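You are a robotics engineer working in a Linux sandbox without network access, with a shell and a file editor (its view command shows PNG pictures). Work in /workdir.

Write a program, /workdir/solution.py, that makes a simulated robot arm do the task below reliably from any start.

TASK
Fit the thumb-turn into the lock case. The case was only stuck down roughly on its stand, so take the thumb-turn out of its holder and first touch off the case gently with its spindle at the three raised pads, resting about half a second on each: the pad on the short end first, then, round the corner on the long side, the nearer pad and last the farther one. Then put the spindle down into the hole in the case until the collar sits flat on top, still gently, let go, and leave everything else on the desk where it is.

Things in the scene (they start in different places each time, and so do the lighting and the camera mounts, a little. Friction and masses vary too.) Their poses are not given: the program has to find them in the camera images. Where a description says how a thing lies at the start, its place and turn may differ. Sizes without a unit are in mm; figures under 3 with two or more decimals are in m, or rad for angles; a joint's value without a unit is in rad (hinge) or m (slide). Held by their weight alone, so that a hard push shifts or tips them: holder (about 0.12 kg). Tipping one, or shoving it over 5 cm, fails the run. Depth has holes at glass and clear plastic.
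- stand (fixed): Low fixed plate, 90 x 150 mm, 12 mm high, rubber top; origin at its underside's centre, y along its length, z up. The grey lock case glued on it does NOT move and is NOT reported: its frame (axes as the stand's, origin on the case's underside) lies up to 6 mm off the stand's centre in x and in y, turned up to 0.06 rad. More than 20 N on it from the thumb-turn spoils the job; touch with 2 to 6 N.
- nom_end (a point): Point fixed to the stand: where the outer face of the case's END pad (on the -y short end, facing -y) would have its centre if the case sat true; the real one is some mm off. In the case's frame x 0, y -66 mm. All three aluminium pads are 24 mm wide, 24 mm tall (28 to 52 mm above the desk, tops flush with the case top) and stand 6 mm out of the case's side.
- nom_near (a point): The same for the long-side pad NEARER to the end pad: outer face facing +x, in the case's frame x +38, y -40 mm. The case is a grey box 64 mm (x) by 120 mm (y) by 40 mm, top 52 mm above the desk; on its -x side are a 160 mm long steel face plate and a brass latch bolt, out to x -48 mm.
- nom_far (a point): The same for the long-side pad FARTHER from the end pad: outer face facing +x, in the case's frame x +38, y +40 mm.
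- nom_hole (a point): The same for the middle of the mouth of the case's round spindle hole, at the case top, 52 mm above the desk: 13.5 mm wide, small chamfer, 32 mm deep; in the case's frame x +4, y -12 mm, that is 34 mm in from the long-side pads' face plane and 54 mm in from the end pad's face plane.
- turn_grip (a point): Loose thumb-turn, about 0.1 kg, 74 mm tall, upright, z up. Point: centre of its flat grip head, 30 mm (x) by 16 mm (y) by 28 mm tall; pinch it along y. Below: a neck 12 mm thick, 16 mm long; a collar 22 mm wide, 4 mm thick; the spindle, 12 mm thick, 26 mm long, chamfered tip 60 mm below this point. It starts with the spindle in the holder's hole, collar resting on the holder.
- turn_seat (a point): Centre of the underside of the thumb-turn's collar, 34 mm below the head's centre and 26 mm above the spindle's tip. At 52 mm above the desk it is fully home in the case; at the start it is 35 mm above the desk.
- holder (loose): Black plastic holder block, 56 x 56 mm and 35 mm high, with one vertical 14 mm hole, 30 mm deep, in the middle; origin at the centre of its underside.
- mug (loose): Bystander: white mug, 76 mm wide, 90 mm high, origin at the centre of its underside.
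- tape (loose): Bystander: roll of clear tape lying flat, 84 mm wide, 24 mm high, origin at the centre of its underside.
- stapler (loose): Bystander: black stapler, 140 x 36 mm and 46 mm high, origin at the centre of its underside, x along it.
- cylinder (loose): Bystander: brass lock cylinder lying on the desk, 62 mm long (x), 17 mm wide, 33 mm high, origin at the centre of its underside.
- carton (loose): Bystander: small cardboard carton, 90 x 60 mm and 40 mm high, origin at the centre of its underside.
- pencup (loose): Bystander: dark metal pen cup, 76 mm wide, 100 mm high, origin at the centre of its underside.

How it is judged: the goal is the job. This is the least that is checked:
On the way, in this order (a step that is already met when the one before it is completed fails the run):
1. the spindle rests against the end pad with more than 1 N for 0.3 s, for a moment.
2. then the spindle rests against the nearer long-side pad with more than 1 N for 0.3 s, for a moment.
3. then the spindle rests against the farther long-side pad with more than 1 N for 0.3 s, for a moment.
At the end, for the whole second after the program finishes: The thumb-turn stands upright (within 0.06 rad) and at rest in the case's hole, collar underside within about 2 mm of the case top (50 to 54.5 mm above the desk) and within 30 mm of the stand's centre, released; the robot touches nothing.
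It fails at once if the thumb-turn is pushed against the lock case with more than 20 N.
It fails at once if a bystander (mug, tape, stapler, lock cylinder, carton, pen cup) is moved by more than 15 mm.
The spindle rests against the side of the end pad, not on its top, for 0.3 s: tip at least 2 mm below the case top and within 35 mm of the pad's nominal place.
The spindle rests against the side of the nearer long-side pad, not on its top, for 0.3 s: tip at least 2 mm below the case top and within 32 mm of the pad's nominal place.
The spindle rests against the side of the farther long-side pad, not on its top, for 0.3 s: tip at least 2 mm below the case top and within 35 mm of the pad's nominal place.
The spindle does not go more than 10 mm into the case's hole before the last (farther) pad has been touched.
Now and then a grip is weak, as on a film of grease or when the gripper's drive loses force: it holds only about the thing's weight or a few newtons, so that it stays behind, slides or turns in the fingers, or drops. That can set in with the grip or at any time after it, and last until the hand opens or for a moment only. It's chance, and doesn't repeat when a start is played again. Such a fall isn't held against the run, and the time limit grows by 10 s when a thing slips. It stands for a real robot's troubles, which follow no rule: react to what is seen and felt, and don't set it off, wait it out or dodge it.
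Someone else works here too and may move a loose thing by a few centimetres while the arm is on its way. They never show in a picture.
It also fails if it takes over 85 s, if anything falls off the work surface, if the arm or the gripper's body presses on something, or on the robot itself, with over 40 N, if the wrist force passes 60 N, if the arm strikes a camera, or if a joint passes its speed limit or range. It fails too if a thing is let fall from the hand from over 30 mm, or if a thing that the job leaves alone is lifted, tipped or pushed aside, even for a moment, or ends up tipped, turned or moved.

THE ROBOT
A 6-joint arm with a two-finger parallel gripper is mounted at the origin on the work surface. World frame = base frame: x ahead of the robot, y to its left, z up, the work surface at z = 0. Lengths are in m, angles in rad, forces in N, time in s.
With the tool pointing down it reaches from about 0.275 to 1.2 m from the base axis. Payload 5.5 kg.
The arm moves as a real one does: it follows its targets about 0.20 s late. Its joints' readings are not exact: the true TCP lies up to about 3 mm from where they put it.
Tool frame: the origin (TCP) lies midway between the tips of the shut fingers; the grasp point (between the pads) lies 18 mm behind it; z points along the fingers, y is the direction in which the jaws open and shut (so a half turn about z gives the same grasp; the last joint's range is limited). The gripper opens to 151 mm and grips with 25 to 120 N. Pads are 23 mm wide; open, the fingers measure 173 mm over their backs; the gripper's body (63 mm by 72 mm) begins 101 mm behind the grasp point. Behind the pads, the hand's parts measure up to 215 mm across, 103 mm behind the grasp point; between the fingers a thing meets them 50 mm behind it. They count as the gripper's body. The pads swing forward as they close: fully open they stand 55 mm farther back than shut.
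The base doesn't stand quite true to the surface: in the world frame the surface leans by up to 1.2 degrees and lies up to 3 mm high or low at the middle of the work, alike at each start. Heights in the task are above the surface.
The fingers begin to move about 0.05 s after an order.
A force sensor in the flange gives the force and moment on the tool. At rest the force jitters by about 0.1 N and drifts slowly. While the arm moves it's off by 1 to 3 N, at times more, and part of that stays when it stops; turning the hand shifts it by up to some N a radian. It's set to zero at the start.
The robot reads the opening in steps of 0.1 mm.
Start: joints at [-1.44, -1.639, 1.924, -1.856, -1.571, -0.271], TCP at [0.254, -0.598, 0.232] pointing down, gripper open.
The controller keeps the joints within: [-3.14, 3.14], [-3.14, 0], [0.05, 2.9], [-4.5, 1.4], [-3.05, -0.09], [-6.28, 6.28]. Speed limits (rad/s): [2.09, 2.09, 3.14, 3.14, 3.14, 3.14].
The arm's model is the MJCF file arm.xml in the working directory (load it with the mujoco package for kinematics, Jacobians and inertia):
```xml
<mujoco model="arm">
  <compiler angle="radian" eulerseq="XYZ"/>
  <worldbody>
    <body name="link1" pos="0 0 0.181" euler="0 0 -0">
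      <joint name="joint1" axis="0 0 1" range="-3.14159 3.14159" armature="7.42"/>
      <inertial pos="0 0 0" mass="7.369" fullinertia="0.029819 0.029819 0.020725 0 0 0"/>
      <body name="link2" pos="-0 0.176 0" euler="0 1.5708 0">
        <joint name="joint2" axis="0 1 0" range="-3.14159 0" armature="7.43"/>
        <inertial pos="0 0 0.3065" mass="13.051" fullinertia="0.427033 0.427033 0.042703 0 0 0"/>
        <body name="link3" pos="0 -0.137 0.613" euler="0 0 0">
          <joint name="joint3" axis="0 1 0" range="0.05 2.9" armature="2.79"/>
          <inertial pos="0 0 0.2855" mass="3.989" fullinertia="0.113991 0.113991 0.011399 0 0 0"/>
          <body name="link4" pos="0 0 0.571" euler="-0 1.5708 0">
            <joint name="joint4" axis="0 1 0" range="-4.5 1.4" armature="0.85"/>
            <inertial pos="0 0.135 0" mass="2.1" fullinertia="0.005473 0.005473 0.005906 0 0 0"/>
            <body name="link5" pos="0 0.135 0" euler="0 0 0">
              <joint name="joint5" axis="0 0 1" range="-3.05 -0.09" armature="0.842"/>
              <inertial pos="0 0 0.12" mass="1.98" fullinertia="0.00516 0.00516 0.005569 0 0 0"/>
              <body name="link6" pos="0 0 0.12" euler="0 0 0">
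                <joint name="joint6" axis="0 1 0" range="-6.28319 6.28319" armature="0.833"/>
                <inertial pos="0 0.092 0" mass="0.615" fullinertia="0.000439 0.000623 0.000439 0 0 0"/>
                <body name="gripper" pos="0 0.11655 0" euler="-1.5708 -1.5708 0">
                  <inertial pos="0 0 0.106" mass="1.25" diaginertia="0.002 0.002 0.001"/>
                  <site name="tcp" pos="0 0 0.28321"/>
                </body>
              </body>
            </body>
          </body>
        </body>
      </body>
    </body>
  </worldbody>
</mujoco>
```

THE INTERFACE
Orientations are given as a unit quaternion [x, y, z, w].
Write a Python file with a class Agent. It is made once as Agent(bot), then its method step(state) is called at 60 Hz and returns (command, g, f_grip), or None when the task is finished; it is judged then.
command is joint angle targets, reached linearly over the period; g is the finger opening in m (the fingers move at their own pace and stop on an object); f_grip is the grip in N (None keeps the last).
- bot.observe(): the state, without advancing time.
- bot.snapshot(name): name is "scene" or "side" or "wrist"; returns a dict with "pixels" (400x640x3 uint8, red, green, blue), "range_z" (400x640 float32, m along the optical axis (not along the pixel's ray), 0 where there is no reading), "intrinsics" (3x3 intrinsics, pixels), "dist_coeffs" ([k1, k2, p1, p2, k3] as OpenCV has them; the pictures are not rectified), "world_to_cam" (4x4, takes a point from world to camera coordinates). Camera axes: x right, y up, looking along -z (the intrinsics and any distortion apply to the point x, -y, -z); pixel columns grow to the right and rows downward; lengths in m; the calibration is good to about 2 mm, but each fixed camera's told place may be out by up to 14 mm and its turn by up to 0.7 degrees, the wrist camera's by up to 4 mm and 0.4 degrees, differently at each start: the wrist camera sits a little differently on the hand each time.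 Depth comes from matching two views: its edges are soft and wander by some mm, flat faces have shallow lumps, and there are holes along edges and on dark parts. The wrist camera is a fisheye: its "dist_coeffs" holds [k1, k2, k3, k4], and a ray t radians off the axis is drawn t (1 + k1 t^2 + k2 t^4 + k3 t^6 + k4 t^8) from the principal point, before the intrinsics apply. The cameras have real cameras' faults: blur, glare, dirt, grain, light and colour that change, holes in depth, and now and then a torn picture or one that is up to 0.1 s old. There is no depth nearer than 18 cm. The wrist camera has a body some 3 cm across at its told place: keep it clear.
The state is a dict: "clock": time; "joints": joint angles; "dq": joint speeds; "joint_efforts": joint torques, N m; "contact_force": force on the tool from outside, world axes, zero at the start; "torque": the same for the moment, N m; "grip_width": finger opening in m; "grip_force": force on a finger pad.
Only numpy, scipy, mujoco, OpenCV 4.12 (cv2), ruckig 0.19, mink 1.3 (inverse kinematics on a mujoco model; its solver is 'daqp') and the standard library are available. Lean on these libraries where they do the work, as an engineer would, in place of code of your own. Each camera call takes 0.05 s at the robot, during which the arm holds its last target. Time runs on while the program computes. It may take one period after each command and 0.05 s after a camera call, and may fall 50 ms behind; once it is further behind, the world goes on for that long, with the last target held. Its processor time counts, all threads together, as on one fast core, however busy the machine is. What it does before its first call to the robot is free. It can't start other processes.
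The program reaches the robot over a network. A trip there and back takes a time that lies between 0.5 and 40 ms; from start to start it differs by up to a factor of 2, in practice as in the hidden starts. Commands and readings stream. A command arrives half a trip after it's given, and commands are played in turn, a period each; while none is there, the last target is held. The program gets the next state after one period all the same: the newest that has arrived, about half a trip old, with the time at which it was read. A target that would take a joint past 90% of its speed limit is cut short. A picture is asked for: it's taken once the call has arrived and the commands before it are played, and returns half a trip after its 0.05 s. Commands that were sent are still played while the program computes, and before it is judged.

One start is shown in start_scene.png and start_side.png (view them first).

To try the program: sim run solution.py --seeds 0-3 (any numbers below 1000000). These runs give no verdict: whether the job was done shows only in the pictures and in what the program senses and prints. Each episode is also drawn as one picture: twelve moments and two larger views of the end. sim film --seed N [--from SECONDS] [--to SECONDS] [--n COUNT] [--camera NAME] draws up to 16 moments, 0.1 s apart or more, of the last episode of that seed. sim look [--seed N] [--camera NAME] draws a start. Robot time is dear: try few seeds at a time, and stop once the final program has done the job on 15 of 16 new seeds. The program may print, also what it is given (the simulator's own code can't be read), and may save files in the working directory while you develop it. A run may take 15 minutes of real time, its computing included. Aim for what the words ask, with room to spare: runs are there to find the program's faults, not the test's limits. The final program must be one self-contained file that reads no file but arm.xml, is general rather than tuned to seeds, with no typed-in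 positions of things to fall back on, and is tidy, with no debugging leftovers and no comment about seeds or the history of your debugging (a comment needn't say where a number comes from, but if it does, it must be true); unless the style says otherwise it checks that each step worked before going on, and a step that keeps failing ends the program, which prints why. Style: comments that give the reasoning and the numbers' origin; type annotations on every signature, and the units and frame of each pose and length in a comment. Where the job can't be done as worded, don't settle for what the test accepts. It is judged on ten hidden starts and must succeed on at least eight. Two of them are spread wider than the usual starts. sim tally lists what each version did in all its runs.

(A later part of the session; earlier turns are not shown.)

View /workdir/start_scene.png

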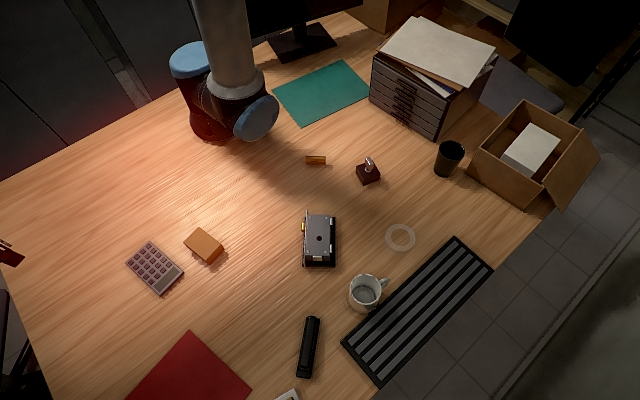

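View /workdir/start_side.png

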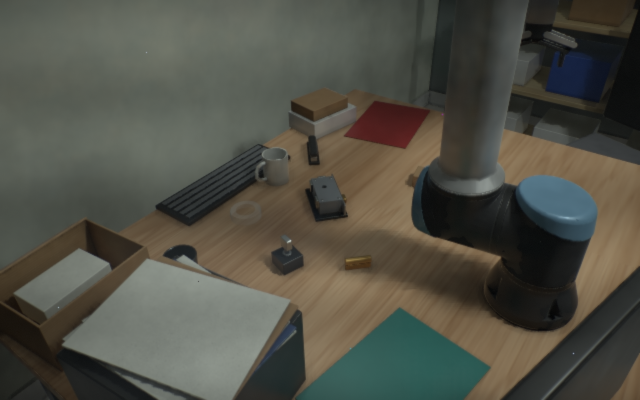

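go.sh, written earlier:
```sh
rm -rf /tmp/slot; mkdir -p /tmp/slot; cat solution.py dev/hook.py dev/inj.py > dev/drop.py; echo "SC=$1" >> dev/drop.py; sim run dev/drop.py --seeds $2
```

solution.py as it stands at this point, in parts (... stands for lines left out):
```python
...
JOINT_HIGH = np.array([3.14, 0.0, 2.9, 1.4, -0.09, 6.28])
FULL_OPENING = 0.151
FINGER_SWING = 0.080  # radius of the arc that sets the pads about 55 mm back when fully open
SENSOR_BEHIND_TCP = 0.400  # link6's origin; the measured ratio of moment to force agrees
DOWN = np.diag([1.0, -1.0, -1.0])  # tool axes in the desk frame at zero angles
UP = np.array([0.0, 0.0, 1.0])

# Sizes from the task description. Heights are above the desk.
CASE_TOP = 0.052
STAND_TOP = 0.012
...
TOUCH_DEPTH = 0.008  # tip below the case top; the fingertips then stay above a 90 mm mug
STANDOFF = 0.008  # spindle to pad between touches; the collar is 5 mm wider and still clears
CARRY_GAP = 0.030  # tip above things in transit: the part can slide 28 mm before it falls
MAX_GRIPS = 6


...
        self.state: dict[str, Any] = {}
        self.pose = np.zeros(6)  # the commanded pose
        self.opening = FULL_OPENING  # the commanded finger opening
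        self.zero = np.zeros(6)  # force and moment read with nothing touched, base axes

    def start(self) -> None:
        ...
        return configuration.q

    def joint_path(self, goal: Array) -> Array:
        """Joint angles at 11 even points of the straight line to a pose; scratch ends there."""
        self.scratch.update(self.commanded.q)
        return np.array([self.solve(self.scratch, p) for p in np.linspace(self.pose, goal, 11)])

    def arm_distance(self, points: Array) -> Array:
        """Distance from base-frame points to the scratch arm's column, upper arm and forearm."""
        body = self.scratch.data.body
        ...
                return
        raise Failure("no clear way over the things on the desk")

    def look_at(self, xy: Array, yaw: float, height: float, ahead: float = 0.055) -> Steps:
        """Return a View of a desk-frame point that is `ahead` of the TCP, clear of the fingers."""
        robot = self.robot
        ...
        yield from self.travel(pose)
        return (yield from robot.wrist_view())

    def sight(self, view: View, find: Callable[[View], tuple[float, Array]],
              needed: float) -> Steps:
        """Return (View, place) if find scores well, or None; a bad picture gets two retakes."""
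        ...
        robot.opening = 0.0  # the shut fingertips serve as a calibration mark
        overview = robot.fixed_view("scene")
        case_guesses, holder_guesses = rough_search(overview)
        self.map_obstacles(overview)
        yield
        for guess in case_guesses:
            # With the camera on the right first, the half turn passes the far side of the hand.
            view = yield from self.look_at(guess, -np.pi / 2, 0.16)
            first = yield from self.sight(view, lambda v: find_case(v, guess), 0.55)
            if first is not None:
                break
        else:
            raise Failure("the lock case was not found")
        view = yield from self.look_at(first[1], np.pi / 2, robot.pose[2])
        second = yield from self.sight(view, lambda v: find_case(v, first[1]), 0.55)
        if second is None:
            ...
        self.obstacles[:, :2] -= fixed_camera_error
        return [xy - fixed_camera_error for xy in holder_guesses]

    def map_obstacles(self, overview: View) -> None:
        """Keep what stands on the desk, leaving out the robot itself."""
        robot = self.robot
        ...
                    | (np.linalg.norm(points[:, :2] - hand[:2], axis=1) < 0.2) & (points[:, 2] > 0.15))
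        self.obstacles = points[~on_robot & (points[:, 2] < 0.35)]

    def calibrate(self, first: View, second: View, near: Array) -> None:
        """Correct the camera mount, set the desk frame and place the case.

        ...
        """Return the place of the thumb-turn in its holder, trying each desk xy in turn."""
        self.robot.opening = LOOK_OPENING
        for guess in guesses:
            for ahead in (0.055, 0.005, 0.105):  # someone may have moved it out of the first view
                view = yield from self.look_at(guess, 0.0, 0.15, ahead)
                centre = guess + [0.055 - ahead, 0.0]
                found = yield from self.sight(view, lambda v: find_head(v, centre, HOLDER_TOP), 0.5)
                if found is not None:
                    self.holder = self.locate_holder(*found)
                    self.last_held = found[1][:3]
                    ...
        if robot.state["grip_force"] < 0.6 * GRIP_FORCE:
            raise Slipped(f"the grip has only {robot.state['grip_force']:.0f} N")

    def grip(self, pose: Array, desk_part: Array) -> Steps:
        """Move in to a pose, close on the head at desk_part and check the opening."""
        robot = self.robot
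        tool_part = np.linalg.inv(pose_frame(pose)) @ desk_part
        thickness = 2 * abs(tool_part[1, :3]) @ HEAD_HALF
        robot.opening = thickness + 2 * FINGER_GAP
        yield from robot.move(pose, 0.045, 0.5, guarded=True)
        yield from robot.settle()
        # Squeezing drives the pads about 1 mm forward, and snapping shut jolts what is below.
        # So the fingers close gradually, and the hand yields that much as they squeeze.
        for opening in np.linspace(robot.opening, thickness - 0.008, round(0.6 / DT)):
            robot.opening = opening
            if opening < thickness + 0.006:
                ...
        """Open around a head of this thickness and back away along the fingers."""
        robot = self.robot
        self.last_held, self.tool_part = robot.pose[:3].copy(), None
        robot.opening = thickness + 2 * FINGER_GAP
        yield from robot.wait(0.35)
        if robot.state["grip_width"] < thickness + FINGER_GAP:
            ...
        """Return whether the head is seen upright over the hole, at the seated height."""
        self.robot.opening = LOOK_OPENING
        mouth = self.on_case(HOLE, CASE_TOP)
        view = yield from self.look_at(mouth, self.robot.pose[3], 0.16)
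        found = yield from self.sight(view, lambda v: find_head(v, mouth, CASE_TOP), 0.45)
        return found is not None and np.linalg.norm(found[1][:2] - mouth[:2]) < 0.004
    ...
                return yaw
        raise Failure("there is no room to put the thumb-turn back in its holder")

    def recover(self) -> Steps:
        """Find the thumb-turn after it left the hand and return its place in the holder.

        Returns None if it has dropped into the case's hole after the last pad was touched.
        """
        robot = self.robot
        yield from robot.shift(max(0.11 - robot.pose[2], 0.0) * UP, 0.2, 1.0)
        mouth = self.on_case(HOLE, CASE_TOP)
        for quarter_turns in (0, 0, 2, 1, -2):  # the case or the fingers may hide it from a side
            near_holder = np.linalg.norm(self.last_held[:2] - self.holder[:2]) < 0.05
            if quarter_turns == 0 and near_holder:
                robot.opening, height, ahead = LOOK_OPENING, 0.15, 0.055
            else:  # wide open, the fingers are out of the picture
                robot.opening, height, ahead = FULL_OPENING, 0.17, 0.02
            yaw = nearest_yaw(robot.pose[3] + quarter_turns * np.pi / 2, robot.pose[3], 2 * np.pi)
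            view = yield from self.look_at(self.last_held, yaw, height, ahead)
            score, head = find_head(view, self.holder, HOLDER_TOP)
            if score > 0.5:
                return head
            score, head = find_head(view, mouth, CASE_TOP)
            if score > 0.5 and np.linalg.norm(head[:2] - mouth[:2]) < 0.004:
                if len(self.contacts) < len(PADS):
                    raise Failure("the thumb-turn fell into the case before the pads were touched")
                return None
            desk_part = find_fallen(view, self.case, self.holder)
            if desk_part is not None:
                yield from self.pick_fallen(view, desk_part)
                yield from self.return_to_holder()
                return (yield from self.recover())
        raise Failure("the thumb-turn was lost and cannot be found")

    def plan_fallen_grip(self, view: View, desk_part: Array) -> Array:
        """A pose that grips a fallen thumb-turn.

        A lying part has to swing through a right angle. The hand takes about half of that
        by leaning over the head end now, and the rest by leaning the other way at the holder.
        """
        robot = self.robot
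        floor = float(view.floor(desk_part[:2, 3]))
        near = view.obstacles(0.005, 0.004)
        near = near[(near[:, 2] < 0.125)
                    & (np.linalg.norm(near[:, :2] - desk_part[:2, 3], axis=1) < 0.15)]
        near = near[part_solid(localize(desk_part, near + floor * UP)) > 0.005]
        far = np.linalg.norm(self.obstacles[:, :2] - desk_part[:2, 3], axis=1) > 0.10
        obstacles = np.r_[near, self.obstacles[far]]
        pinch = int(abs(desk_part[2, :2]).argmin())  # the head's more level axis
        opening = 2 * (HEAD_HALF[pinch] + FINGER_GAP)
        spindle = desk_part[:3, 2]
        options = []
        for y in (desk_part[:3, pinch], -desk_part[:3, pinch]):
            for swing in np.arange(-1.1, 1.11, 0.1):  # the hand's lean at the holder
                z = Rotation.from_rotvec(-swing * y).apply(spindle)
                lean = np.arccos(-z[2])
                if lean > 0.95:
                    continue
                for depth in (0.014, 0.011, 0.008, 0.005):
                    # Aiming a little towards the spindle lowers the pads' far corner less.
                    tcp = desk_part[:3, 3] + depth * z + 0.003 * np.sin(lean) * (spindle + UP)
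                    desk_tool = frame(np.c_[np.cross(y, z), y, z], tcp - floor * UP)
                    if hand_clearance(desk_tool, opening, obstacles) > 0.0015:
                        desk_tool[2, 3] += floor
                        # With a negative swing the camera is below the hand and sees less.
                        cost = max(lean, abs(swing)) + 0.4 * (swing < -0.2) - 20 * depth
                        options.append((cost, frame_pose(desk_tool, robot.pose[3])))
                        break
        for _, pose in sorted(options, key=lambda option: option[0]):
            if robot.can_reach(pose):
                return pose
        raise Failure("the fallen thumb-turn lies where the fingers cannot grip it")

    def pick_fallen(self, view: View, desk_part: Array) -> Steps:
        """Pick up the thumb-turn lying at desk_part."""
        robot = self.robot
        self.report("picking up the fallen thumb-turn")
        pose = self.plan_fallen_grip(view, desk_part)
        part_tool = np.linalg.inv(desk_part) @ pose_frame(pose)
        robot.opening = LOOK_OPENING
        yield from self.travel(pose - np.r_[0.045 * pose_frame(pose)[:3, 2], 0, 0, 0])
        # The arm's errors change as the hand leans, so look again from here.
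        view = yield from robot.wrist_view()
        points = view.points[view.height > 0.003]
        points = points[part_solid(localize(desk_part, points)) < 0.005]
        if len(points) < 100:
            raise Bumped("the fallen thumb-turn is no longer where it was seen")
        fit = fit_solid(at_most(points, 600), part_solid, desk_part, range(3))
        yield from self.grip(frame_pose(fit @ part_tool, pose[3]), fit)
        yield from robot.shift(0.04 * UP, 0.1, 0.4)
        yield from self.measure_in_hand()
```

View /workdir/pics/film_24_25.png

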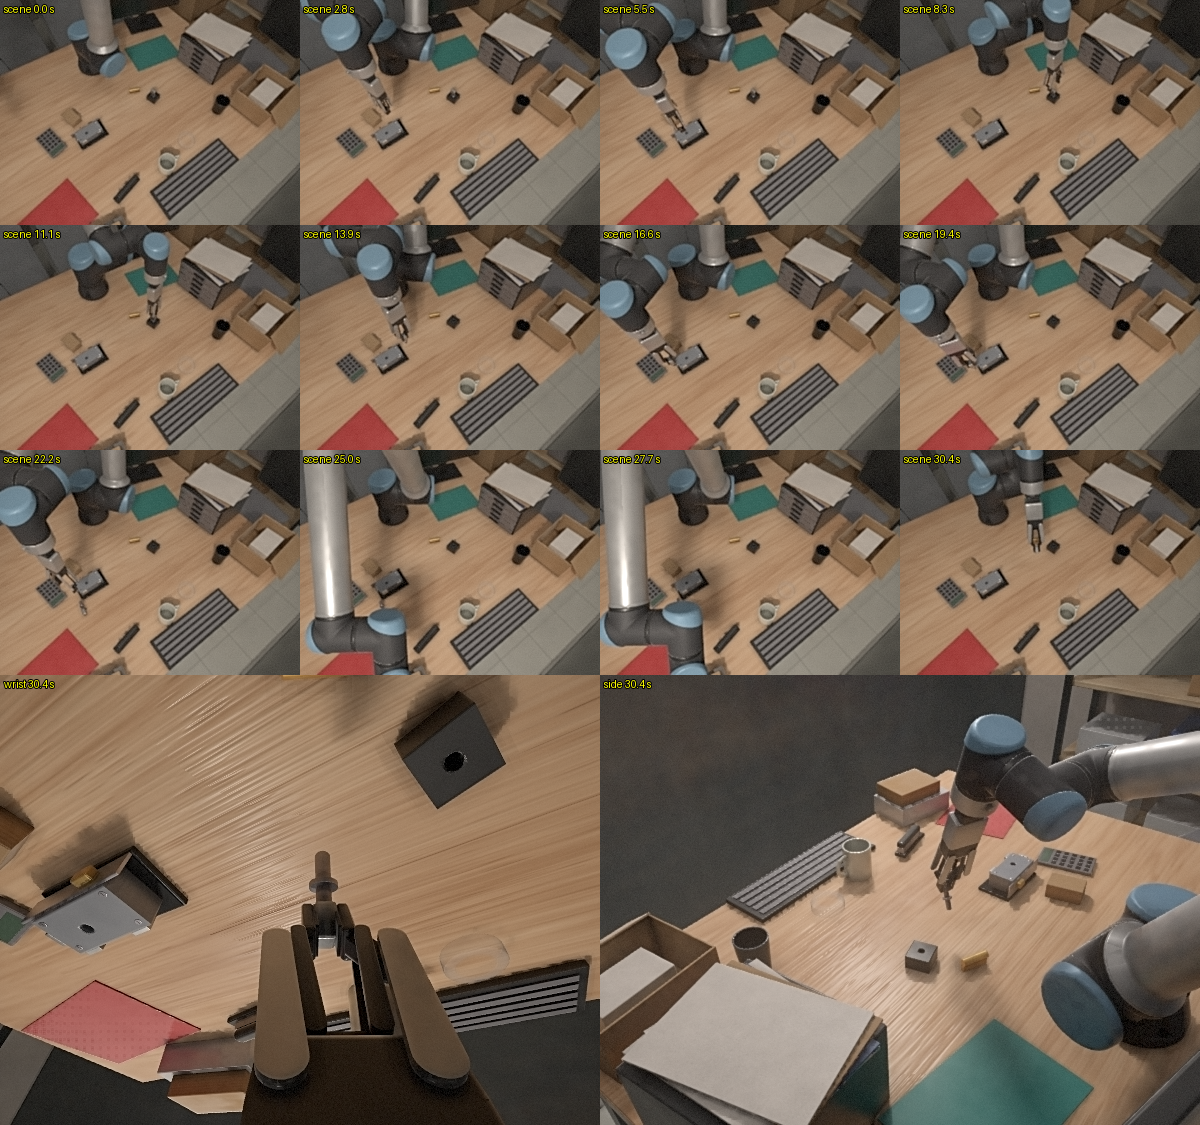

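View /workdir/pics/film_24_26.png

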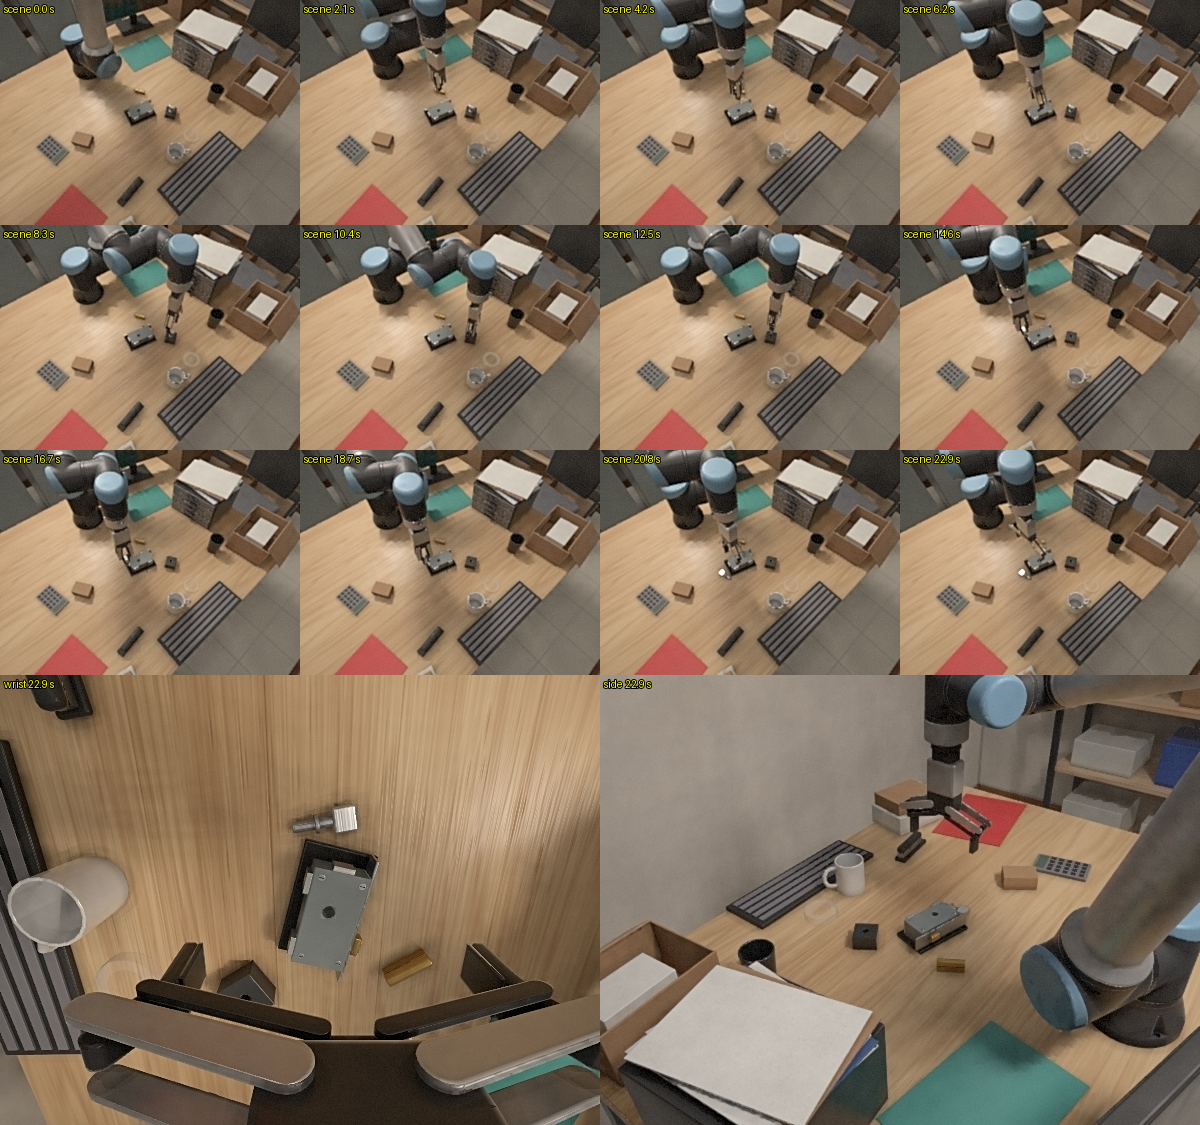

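```bash
cd /workdir; cat > dev/t_mon.py <<'E'
import sys,glob,pickle,time;sys.path.insert(0,'.')
from solution import *
np.set_printoptions(precision=3,suppress=True)
d=pickle.load(open(sorted(glob.glob('data/s0_*'))[1],'rb'))
im=np.full((800,800,3),255,'u1')
for n in('scene','side'):
    a=d[n][0];v=View(Lens(a),a['range_z'],np.linalg.inv(a['world_to_cam']),.045);P=v.obstacles(.1,.012)
    P=P[np.argsort(P[:,2])]
    for p in P: cv2.circle(im,(int(400+p[1]*500),int(400+p[0]*500)),2,cv2.applyColorMap(np.uint8([[min(p[2]/.7,1)*255]]),cv2.COLORMAP_TURBO)[0,0].tolist(),-1)
    Q=P[(P[:,0]<-.1)&(P[:,0]>-.5)&(P[:,1]>.1)&(P[:,1]<.6)];print(n,Q.min(0),Q.max(0))
im[::50]=180;im[:,::50]=180;im[400]=0;im[:,400]=0;cv2.imwrite('pics/a.png',im)
R=Robot(None);R.state=d['st'];R.commanded.update(d['st']['joints']);R.pose=frame_pose(R.tool(),0)
for g in ([.45,.25,.15,0,0,0],[.36,.23,.15,0,0,0],[.3,.2,.15,0,0,0],[.28,.1,.15,0,0,0],[.36,0,.16,0,0,0],[.36,-.25,.16,0,0,0],[.41,.2,.12,3.6,.8,0],[.41,.2,.12,2,.8,0],[.41,.2,.12,-1.1,.8,0],[.41,.2,.12,.4,.8,0]):
    q=R.joint_path(np.array(g))[-1];b=R.scratch.data.body;print(g,q,b('link2').xpos,b('link2').xpos+.613*b('link2').xmat.reshape(3,3)[:,2])
E
python dev/t_mon.py
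```

View /workdir/pics/a.png

```text
scene [-0.163  0.248  0.107] [-0.1    0.506  0.239]
side [-0.198  0.129  0.106] [-0.101  0.565  0.414]
[0.45, 0.25, 0.15, 0, 0, 0] [ 0.162 -1.837  2.238 -1.971 -1.571  0.162] [-0.028  0.174  0.181] [-0.188  0.148  0.772]
[0.36, 0.23, 0.15, 0, 0, 0] [ 0.149 -2.03   2.352 -1.893 -1.571  0.149] [-0.026  0.174  0.181] [-0.295  0.134  0.731]
[0.3, 0.2, 0.15, 0, 0, 0] [ 0.084 -2.201  2.424 -1.794 -1.571  0.084] [-0.015  0.175  0.181] [-0.375  0.145  0.676]
[0.28, 0.1, 0.15, 0, 0, 0] [-0.282 -2.39   2.477 -1.658 -1.571 -0.282] [0.049 0.169 0.181] [-0.381  0.294  0.6  ]
[0.36, 0, 0.16, 0, 0, 0] [-0.504 -2.207  2.409 -1.772 -1.571 -0.504] [0.085 0.154 0.181] [-0.234  0.33   0.674]
[0.36, -0.25, 0.16, 0, 0, 0] [-1.015 -2.011  2.324 -1.884 -1.571 -1.015] [0.15  0.093 0.181] [0.012 0.315 0.736]
[0.41, 0.2, 0.12, 3.6, 0.8, 0] [-1.004 -3.276  2.831 -1.218 -0.855 -4.716] [0.148 0.095 0.181] [-0.178  0.607  0.099]
[0.41, 0.2, 0.12, 2, 0.8, 0] [ 0.683 -1.636  2.327 -2.009 -2.338 -1.214] [-0.111  0.137  0.181] [-0.142  0.111  0.793]
[0.41, 0.2, 0.12, -1.1, 0.8, 0] [-0.429 -1.658  2.248 -1.483 -1.108  0.505] [0.073 0.16  0.181] [0.025 0.182 0.792]
[0.41, 0.2, 0.12, 0.4, 0.8, 0] [ 0.197 -1.329  1.866 -1.319 -1.716 -0.143] [-0.034  0.173  0.181] [0.11  0.201 0.776]
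```

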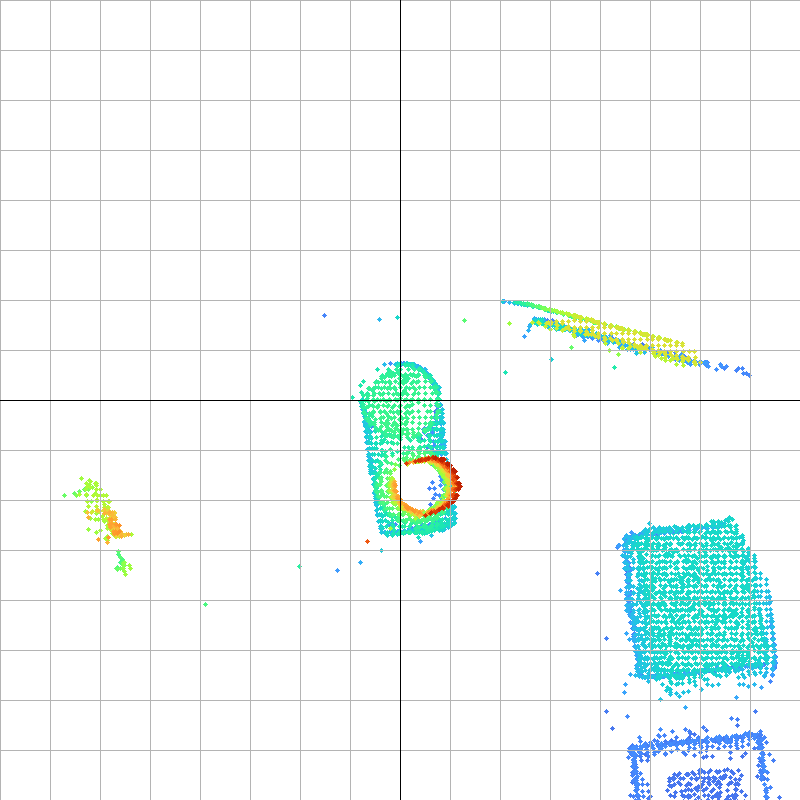

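```bash
cd /workdir; python - <<'E'
s=open('solution.py').read()
def rep(a,b):
    global s
    assert s.count(a)==1,a
    s=s.replace(a,b)
def between(a,b,new):
    global s
    i=s.index(a);j=s.index(b,i) if b else len(s)
    s=s[:i]+new+s[j:]
between("    def arm_distance(","    def move(",'''    def arm_distance(self, joints: Array, points: Array, with_wrist: bool) -> Array:
        """Distance from N x 3 base-frame points to the centre lines of the arm's links."""
        self.scratch.update(joints)
        body = self.scratch.data.body
        top, shoulder, elbow, *wrist = (body(f"link{i}").xpos for i in range(1, 7))
        upper_end = shoulder + 0.613 * body("link2").xmat.reshape(3, 3)[:, 2]  # from arm.xml
        links = [(np.zeros(3), top), (top, shoulder), (shoulder, upper_end), (elbow, wrist[0])]
        if with_wrist:
            links += [(wrist[0], wrist[1]), (wrist[1], wrist[2])]
        distances = []
        for a, b in links:
            along = np.clip((points - a) @ (b - a) / np.sum((b - a) ** 2), 0, 1)
            distances.append(np.linalg.norm(points - a - along[:, None] * (b - a), axis=1))
        return np.min(distances, 0)

    def can_reach(self, goal: Array) -> bool:
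        """Whether the arm gets to a pose within its range, clear of itself and of tall things.

        Close to the base the upper arm leans backwards, towards whatever stands behind it.
        """
        path = self.joint_path(goal)
        if np.any(path < JOINT_LOW + 0.1) or np.any(path > JOINT_HIGH - 0.1):
            return False
        if np.abs(np.diff(path, axis=0)).max() > 0.7:  # near a singularity
            return False
        hand = np.array([[0, 0, 0], [0, 0, -0.14], [0, 0, -0.28], self.tool_cam[:3, 3]])
        for joints, pose in zip(path[2::2], np.linspace(self.pose, goal, 11)[2::2]):
            own = transform(self.base_desk @ pose_frame(pose), hand)
            if self.arm_distance(joints, own, False).min() < 2 * LINK_RADIUS + 0.02:
                return False
            close = self.arm_distance(joints, self.tall_things, True) < LINK_RADIUS + 0.03
            if close.sum() > 3:  # a few stray points are depth noise
                return False
        return True

''')
rep("of the straight line to a pose; scratch ends there.","of the straight line to a pose.")
rep("SENSOR_BEHIND_TCP =","LINK_RADIUS = 0.06  # the upper arm's, as seen by the scene camera\nSENSOR_BEHIND_TCP =")
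rep("""        self.zero = np.zeros(6)""","""        self.tall_things = np.empty((0, 3))  # points the arm has to keep off, base frame
        self.zero = np.zeros(6)""")
between("    def map_obstacles(","    def calibrate(",'''    def without_robot(self, points: Array) -> Array:
        """Those of N x 3 base-frame points that are not on the arm or on the raised hand."""
        robot = self.robot
        from_hand = np.linalg.norm(points[:, :2] - robot.pose[:2], axis=1)
        on_hand = (from_hand < 0.2) & (points[:, 2] > 0.15)
        on_arm = robot.arm_distance(robot.state["joints"], points, True) < 0.15
        return points[~on_hand & ~on_arm & (np.linalg.norm(points, axis=1) < 1.3)]

''')
rep("""        self.map_obstacles(overview)
""","""        self.obstacles = self.without_robot(overview.obstacles(0.025, 0.012))
        # The side camera adds what stands behind the robot. Anything lower than 0.12 m is
        # a matter for the hand only.
        both = np.r_[self.obstacles, self.without_robot(robot.fixed_view("side").obstacles(0.12, 0.02))]
        robot.tall_things = both[both[:, 2] > 0.12]
        self.obstacles = self.obstacles[self.obstacles[:, 2] < 0.35]  # the rest is stray depth
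""")
between("    def look_at(","    def sight(",'''    def look_at(self, xy: Array, yaws: Sequence[float], height: float,
                ahead: float = 0.055) -> Steps:
        """Return a View of a desk-frame point, from the first of the yaws that can be reached.

        The point is `ahead` of the TCP, so that the camera looks down on it past the fingers.
        """
        robot = self.robot
        beside = -robot.tool_cam[1, 3]  # the camera's offset; tool y is reversed seen from above
        for yaw in yaws:
            yaw = nearest_yaw(yaw, yaw, 2 * np.pi)
            pose = np.r_[xy[:2] - turn(yaw) @ [ahead, beside], height, yaw, 0, 0]
            while not self.path_is_clear(pose, pose, self.obstacles):
                pose[2] += 0.015
            if robot.can_reach(pose):
                break
        else:  # standing right over the point keeps the arm as far out as the job itself does
            pose[:2] = xy[:2]
        yield from self.travel(pose)
        return (yield from robot.wrist_view())

''')
rep("self.look_at(guess, -np.pi / 2, 0.16)","self.look_at(guess, [-np.pi / 2], 0.16)")
rep("self.look_at(first[1], np.pi / 2, robot.pose[2])","self.look_at(first[1], [np.pi / 2], robot.pose[2])")
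rep("""                view = yield from self.look_at(guess, 0.0, 0.15, ahead)
                centre = guess + [0.055 - ahead, 0.0]
                found = yield from self.sight(view, lambda v: find_head(v, centre, HOLDER_TOP), 0.5)
""","""                # With the camera towards the base, the arm stays stretched out.
                view = yield from self.look_at(guess, [np.pi], 0.15, ahead)
                found = yield from self.sight(view, lambda v: find_head(v, guess, HOLDER_TOP), 0.45)
""")
rep("for ahead in (0.055, 0.005, 0.105):  # someone may have moved it out of the first view","for ahead in (0.055, 0.095):  # it may have been moved to where the fingers hide it")
rep("self.look_at(mouth, self.robot.pose[3], 0.16)","self.look_at(mouth, self.robot.pose[3] + QUARTER_TURNS, 0.16)")
rep("UP = np.array([0.0, 0.0, 1.0])\n","UP = np.array([0.0, 0.0, 1.0])\nQUARTER_TURNS = np.pi / 2 * np.array([0, 1, -1, 2])  # yaw changes, the smallest first\n")
rep("MAX_GRIPS = 6","MAX_SWING = 1.1  # the hand's lean at the holder; beyond it the camera nears the desk\nMAX_GRIPS = 6")
between("    def recover(",None,'''    def recover(self) -> Steps:
        """Find the thumb-turn after it left the hand, and return its place in the holder.

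        Returns None if it has dropped into the case's hole after the last pad was touched.
        """
        robot = self.robot
        mouth = self.on_case(HOLE, CASE_TOP)
        misses = 0
        for _ in range(7):
            yield from robot.shift(max(0.11 - robot.pose[2], 0.0) * UP, 0.2, 1.0)
            if misses == 0 and np.linalg.norm(self.last_held[:2] - self.holder[:2]) < 0.05:
                robot.opening, height, ahead = LOOK_OPENING, 0.15, 0.055
            else:  # wide open, the fingers are out of the picture; each miss widens the view
                robot.opening, height, ahead = FULL_OPENING, 0.17 + 0.03 * misses, 0.02
            # After a miss, look from another side: the case may be hiding it.
            yaws = robot.pose[3] + (QUARTER_TURNS + np.pi / 2 if misses else QUARTER_TURNS)
            view = yield from self.look_at(self.last_held, yaws, height, ahead)
            score, head = find_head(view, self.holder, HOLDER_TOP)
            if score > 0.45:
                return head
            score, head = find_head(view, mouth, CASE_TOP)
            if score > 0.45 and np.linalg.norm(head[:2] - mouth[:2]) < 0.004:
                if len(self.contacts) < len(PADS):
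                    raise Failure("the thumb-turn fell into the case before the pads were touched")
                return None
            desk_part = find_fallen(view, self.case, self.holder)
            if desk_part is None:
                misses += 1
                continue
            misses = 0
            yield from self.pick_fallen(view, desk_part)
            if abs(self.upright_pose(mouth, 0.0)[4]) < MAX_SWING + 0.15:
                yield from self.return_to_holder()
            else:
                yield from self.lay_down(view, desk_part)
        raise Failure("the thumb-turn was lost and could not be brought back")

    def surroundings(self, view: View, desk_part: Array) -> Array:
        """Obstacle points (desk frame) around a fallen thumb-turn, in detail close to it."""
        near = view.obstacles(0.005, 0.004)
        near = near[(near[:, 2] < 0.125)  # higher points are the fingers
                    & (np.linalg.norm(near[:, :2] - desk_part[:2, 3], axis=1) < 0.12)]
        lifted = near + view.floor(desk_part[:2, 3]) * UP
        distance = np.linalg.norm(self.obstacles[:, :2] - desk_part[:2, 3], axis=1)
        return np.r_[near[part_solid(localize(desk_part, lifted)) > 0.005],
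                     self.obstacles[(distance > 0.09) & (distance < 0.6)]]

    def plan_fallen_grip(self, view: View, desk_part: Array) -> tuple[Array, float]:
        """A pose that grips a fallen thumb-turn, and the gap that each finger has room for.

        A lying part has to swing through a right angle. The hand takes about half of that
        by leaning over the head end now, and the rest by leaning the other way at the holder.
        Where it cannot lean, any grip will do, and lay_down turns the part round first.
        """
        robot = self.robot
        floor = view.floor(desk_part[:2, 3]) * UP
        obstacles = self.surroundings(view, desk_part)
        pinch = int(abs(desk_part[2, :2]).argmin())  # the head's more level axis
        spindle = desk_part[:3, 2]
        options = []
        for y in (desk_part[:3, pinch], -desk_part[:3, pinch]):
            for swing in np.linspace(-2, 2, 21) * MAX_SWING:  # from tool z to the spindle
                z = Rotation.from_rotvec(-swing * y).apply(spindle)
                lean = np.arccos(-z[2])
                if lean > 0.95:
                    continue
                # With a negative swing the camera sees less of the part and of the holder.
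                cost = (max(lean, abs(swing)) + 0.4 * (swing < -0.2)
                        if abs(swing) < MAX_SWING + 0.01 else 5 + lean)
                for depth in (0.014, 0.011, 0.008, 0.005):  # TCP past the head's centre
                    # Shifting the pads up towards the spindle raises their lowest corner.
                    tcp = desk_part[:3, 3] + depth * z + 0.003 * np.sin(lean) * (spindle + UP)
                    desk_tool = frame(np.c_[np.cross(y, z), y, z], tcp)
                    options += [(cost - 20 * depth - 40 * gap, desk_tool, gap)
                                for gap in (0.007, 0.003)]
        out_of_reach: list[Array] = []
        for _, desk_tool, gap in sorted(options, key=lambda option: option[0]):
            rotation = desk_tool[:3, :3]
            if any(np.array_equal(rotation, tried) for tried in out_of_reach):
                continue
            opening = 2 * (HEAD_HALF[pinch] + gap)
            if hand_clearance(frame(rotation, desk_tool[:3, 3] - floor), opening, obstacles) > 0.002:
                pose = frame_pose(desk_tool, robot.pose[3])
                if robot.can_reach(pose):
                    return pose, gap
                out_of_reach.append(rotation)
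        raise Failure("the fallen thumb-turn lies where the fingers cannot grip it")

    def pick_fallen(self, view: View, desk_part: Array) -> Steps:
        """Pick up the thumb-turn lying at desk_part."""
        robot = self.robot
        self.report("picking up the fallen thumb-turn")
        pose, gap = self.plan_fallen_grip(view, desk_part)
        part_tool = np.linalg.inv(desk_part) @ pose_frame(pose)
        robot.opening = LOOK_OPENING
        # Far enough back along the fingers for their tips to be above the case.
        approach = pose_frame(pose)[:3, 2]
        back = max(0.045, (pose[2] - CASE_TOP - 0.01) / approach[2])
        yield from self.travel(pose - np.r_[back * approach, 0, 0, 0])
        # The arm's errors change as the hand leans, so look again from here.
        view = yield from robot.wrist_view()
        points = view.points[view.height > 0.003]
        points = points[part_solid(localize(desk_part, points)) < 0.005]
        if len(points) < 100:
            raise Bumped("the fallen thumb-turn is no longer where it was seen")
        fit = fit_solid(at_most(points, 600), part_solid, desk_part, range(3))
        yield from self.grip(frame_pose(fit @ part_tool, pose[3]), fit, gap)
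        yield from robot.shift(0.05 * UP, 0.1, 0.4)
        yield from self.measure_in_hand()

    def lay_down(self, view: View, found_at: Array) -> Steps:
        """Lay the held thumb-turn on bare desk, pointing so that the hand can lean over it.

        view shows the desk around found_at, the desk_part it was picked from.
        """
        robot = self.robot
        self.report("laying the thumb-turn down the other way round")
        obstacles = self.surroundings(view, found_at)
        cell, half = 0.005, 0.2
        # Only desk that is seen counts as bare: clear things leave holes in the depth.
        bare = (view.level(found_at[:2, 3], half, cell, 0.0, 0.003) > 0).astype(np.uint8)
        bare = cv2.morphologyEx(bare, cv2.MORPH_CLOSE, np.ones((2, 2)))
        room = cell * cv2.distanceTransform(np.pad(bare, 1), cv2.DIST_L2, 3)[1:-1, 1:-1]
        offsets = np.argwhere(room[::5, ::5] > 0.05) * 5 * cell - half
        pinch = int(abs(self.tool_part[1, :3]).argmax())
        rest = HEAD_HALF[1 - pinch] + 0.004  # the head's centre; the collar just clears the desk
        for offset in offsets[np.linalg.norm(offsets, axis=1).argsort()][:40]:
            xy = found_at[:2, 3] + offset
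            # The spindle points at the base, or nearly, so that the hand will lean away from it.
            for heading in np.arctan2(-xy[1], -xy[0]) + np.array([0.0, 0.6, -0.6, 1.2, -1.2]):
                spindle = np.array([np.cos(heading), np.sin(heading), 0.0])
                centre = np.r_[xy, rest] - 0.02 * spindle
                regrip = np.r_[centre, nearest_yaw(heading, robot.pose[3], 2 * np.pi), -0.8, 0]
                swing = np.arctan2(self.tool_part[0, 2], self.tool_part[2, 2])
                yaw = nearest_yaw(heading + np.pi * (swing < 0), robot.pose[3], 2 * np.pi)
                pose = np.array([0, 0, 0, yaw, swing - np.sign(swing) * np.pi / 2, 0])
                pose[:3] = centre - (pose_frame(pose) @ self.tool_part)[:3, 3]
                if (hand_clearance(pose_frame(regrip + np.r_[0.02 * UP, 0, 0, 0]), 0.06, obstacles) > 0.015
                        and hand_clearance(pose_frame(pose), 0.046, obstacles) > 0.001
                        and robot.can_reach(regrip) and robot.can_reach(pose)):
                    pose[2] += view.floor(xy)
                    yield from self.travel(pose + np.r_[0.04 * UP, 0, 0, 0])
                    yield from robot.move(pose, 0.06, 0.3, guarded=True)
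                    yield from robot.settle()
                    yield from self.let_go(2 * HEAD_HALF[pinch])
                    return
        raise Failure("there is no free place to lay the thumb-turn down")
''')
rep("def grip(self, pose: Array, desk_part: Array) -> Steps:\n        \"\"\"Move in to a pose, close on the head at desk_part and check the opening.\"\"\"","def grip(self, pose: Array, desk_part: Array, gap: float = FINGER_GAP) -> Steps:\n        \"\"\"Move in to a pose, `gap` beside the head at desk_part, close and check the opening.\"\"\"")
rep("""        robot.opening = thickness + 2 * FINGER_GAP
        yield from robot.move(pose, 0.045""","""        robot.opening = thickness + 2 * gap
        yield from robot.move(pose, 0.045""")
rep("""        for opening in np.linspace(robot.opening, thickness - 0.008, round(0.6 / DT)):""","""        for opening in np.arange(robot.opening, thickness - 0.008, -0.04 * DT):""")
open('solution.py','w').write(s)
E
bash dev/go.sh "[(1,.8,20),(1,1.5,20),(0,3.2,20),(2,1.2,20)]" 25-28
```

```text
seed 25: ran (29.07 s, 0.72 s of it while the program computed)
  peaks (forces smoothed over 0.04 s; joint_speed as a share of its limit): {'wrist_N': 5.64, 'joint_speed': 0.71}
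  printed:
    scenario (1, 1.5, 20)
     11.4 s  the thumb-turn left the fingers
     23.9 s  rested on the end pad with 2.9 N
     26.0 s  the thumb-turn left the fingers
     27.4 s  picking up the fallen thumb-turn
     27.4 s  stopped: the fallen thumb-turn lies where the fingers cannot grip it
    data/r_1799214125.578.pkl scores 0.75 0.85 0.68 0.66 0.68 case [ 0.419 -0.245  0.     0.006] holder [0.429 0.143 0.    0.267] cam [ 101.1  -19.2 -221.1] z 0.0007
    inhand (0.6 -13.1 0.01) (0.6 -13.1 0.00)
seed 26: ran (67.65 s, 0.62 s of it while the program computed)
  peaks (forces smoothed over 0.04 s; joint_speed as a share of its limit): {'wrist_N': 5.76, 'joint_speed': 0.71}
  printed:
    scenario (1, 0.8, 20)
     18.1 s  rested on the end pad with 3.4 N
     19.5 s  the thumb-turn left the fingers
     20.9 s  picking up the fallen thumb-turn
     37.1 s  seated in the holder, spindle 26.2 mm in
     50.3 s  rested on the near pad with 2.9 N
     54.8 s  rested on the far pad with 3.0 N
     55.7 s  touch-vision [-0.11 -0.28]
     64.2 s  seated in the case, spindle 26.4 mm in
     66.3 s  done: the thumb-turn is seated in the case
    data/r_1799214147.670.pkl scores 0.77 0.87 0.73 0.72 0.72 0.74 case [0.471 0.031 0.    6.03 ] holder [ 0.577  0.149 -0.001  0.573] cam [ 102.7  -20.8 -221.5] z -0.0019
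    inhand (0.3 -13.1 0.00) (0.2 -13.2 0.01) (-2.5 -7.0 0.89) (-2.4 -6.9 0.89) (-2.5 -7.0 0.89) (-2.4 -6.9 0.89) (0.3 -13.3 -0.00) (0.1 -13.2 0.00) (0.1 -13.2 0.01) (0.3 -13.2 0.00) (0.2 -13.2 0.00) (0.1 -13.2 0.00)
seed 27: ran (69.16 s, 0.52 s of it while the program computed)
  peaks (forces smoothed over 0.04 s; joint_speed as a share of its limit): {'wrist_N': 7.4, 'joint_speed': 0.71}
  printed:
    scenario (0, 3.2, 20)
     14.9 s  the thumb-turn slid 13 mm and turned 0.01 rad
     15.3 s  the thumb-turn left the fingers
     16.5 s  picking up the fallen thumb-turn
     32.8 s  seated in the holder, spindle 26.0 mm in
     46.9 s  rested on the end pad with 3.2 N
     52.2 s  rested on the near pad with 2.9 N
     56.6 s  rested on the far pad with 3.0 N
     57.4 s  touch-vision [-0.31 -0.03]
     65.8 s  seated in the case, spindle 26.0 mm in
     67.8 s  done: the thumb-turn is seated in the case
    data/r_1799214150.917.pkl scores 0.76 0.84 0.71 0.72 0.70 0.75 case [0.578 0.085 0.    0.178] holder [0.362 0.243 0.    0.332] cam [  99.5  -22.9 -224.4] z -0.0028
    inhand (-0.0 -13.3 0.01) (0.2 -0.6 0.01) (-3.8 -0.3 0.99) (-3.8 -0.4 1.00) (-3.9 -0.4 1.00) (-3.9 -0.3 1.00) (0.6 -13.2 0.00) (0.7 -13.1 0.00) (0.6 -13.1 0.00) (0.5 -13.2 0.00) (0.6 -13.1 0.00) (0.7 -13.2 -0.01) (0.7 -13.2 -0.00)
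seed 28: ran (26.72 s, 0.41 s of it while the program computed)
  peaks (forces smoothed over 0.04 s; joint_speed as a share of its limit): {'wrist_N': 4.49, 'joint_speed': 0.71}
  printed:
    scenario (2, 1.2, 20)
     18.5 s  rested on the end pad with 3.2 N
     23.7 s  rested on the near pad with 2.9 N
     25.4 s  the thumb-turn slid 110 mm and turned 2.21 rad
     25.4 s  stopped: there is no room to put the thumb-turn back in its holder
    data/r_1799214115.442.pkl scores 0.73 0.87 0.72 0.76 case [0.611 0.112 0.    6.173] holder [ 6.120e-01  3.460e-01 -1.000e-03  1.501e+00] cam [  98.6  -18.6 -223.1] z -0.0033
    inhand (0.5 -13.2 0.00) (0.7 -13.3 0.01) (0.6 -13.2 0.00) (-37.3 89.9 2.21)
seed 25 drawn, picture: /workdir/pics/film_28_25.png
seed 26 drawn, picture: /workdir/pics/film_28_26.png
seed 27 drawn, picture: /workdir/pics/film_28_27.png
seed 28 drawn, picture: /workdir/pics/film_28_28.png
4 run
```

View /workdir/pics/film_28_25.png

View /workdir/pics/film_28_27.png

View /workdir/pics/film_28_28.png

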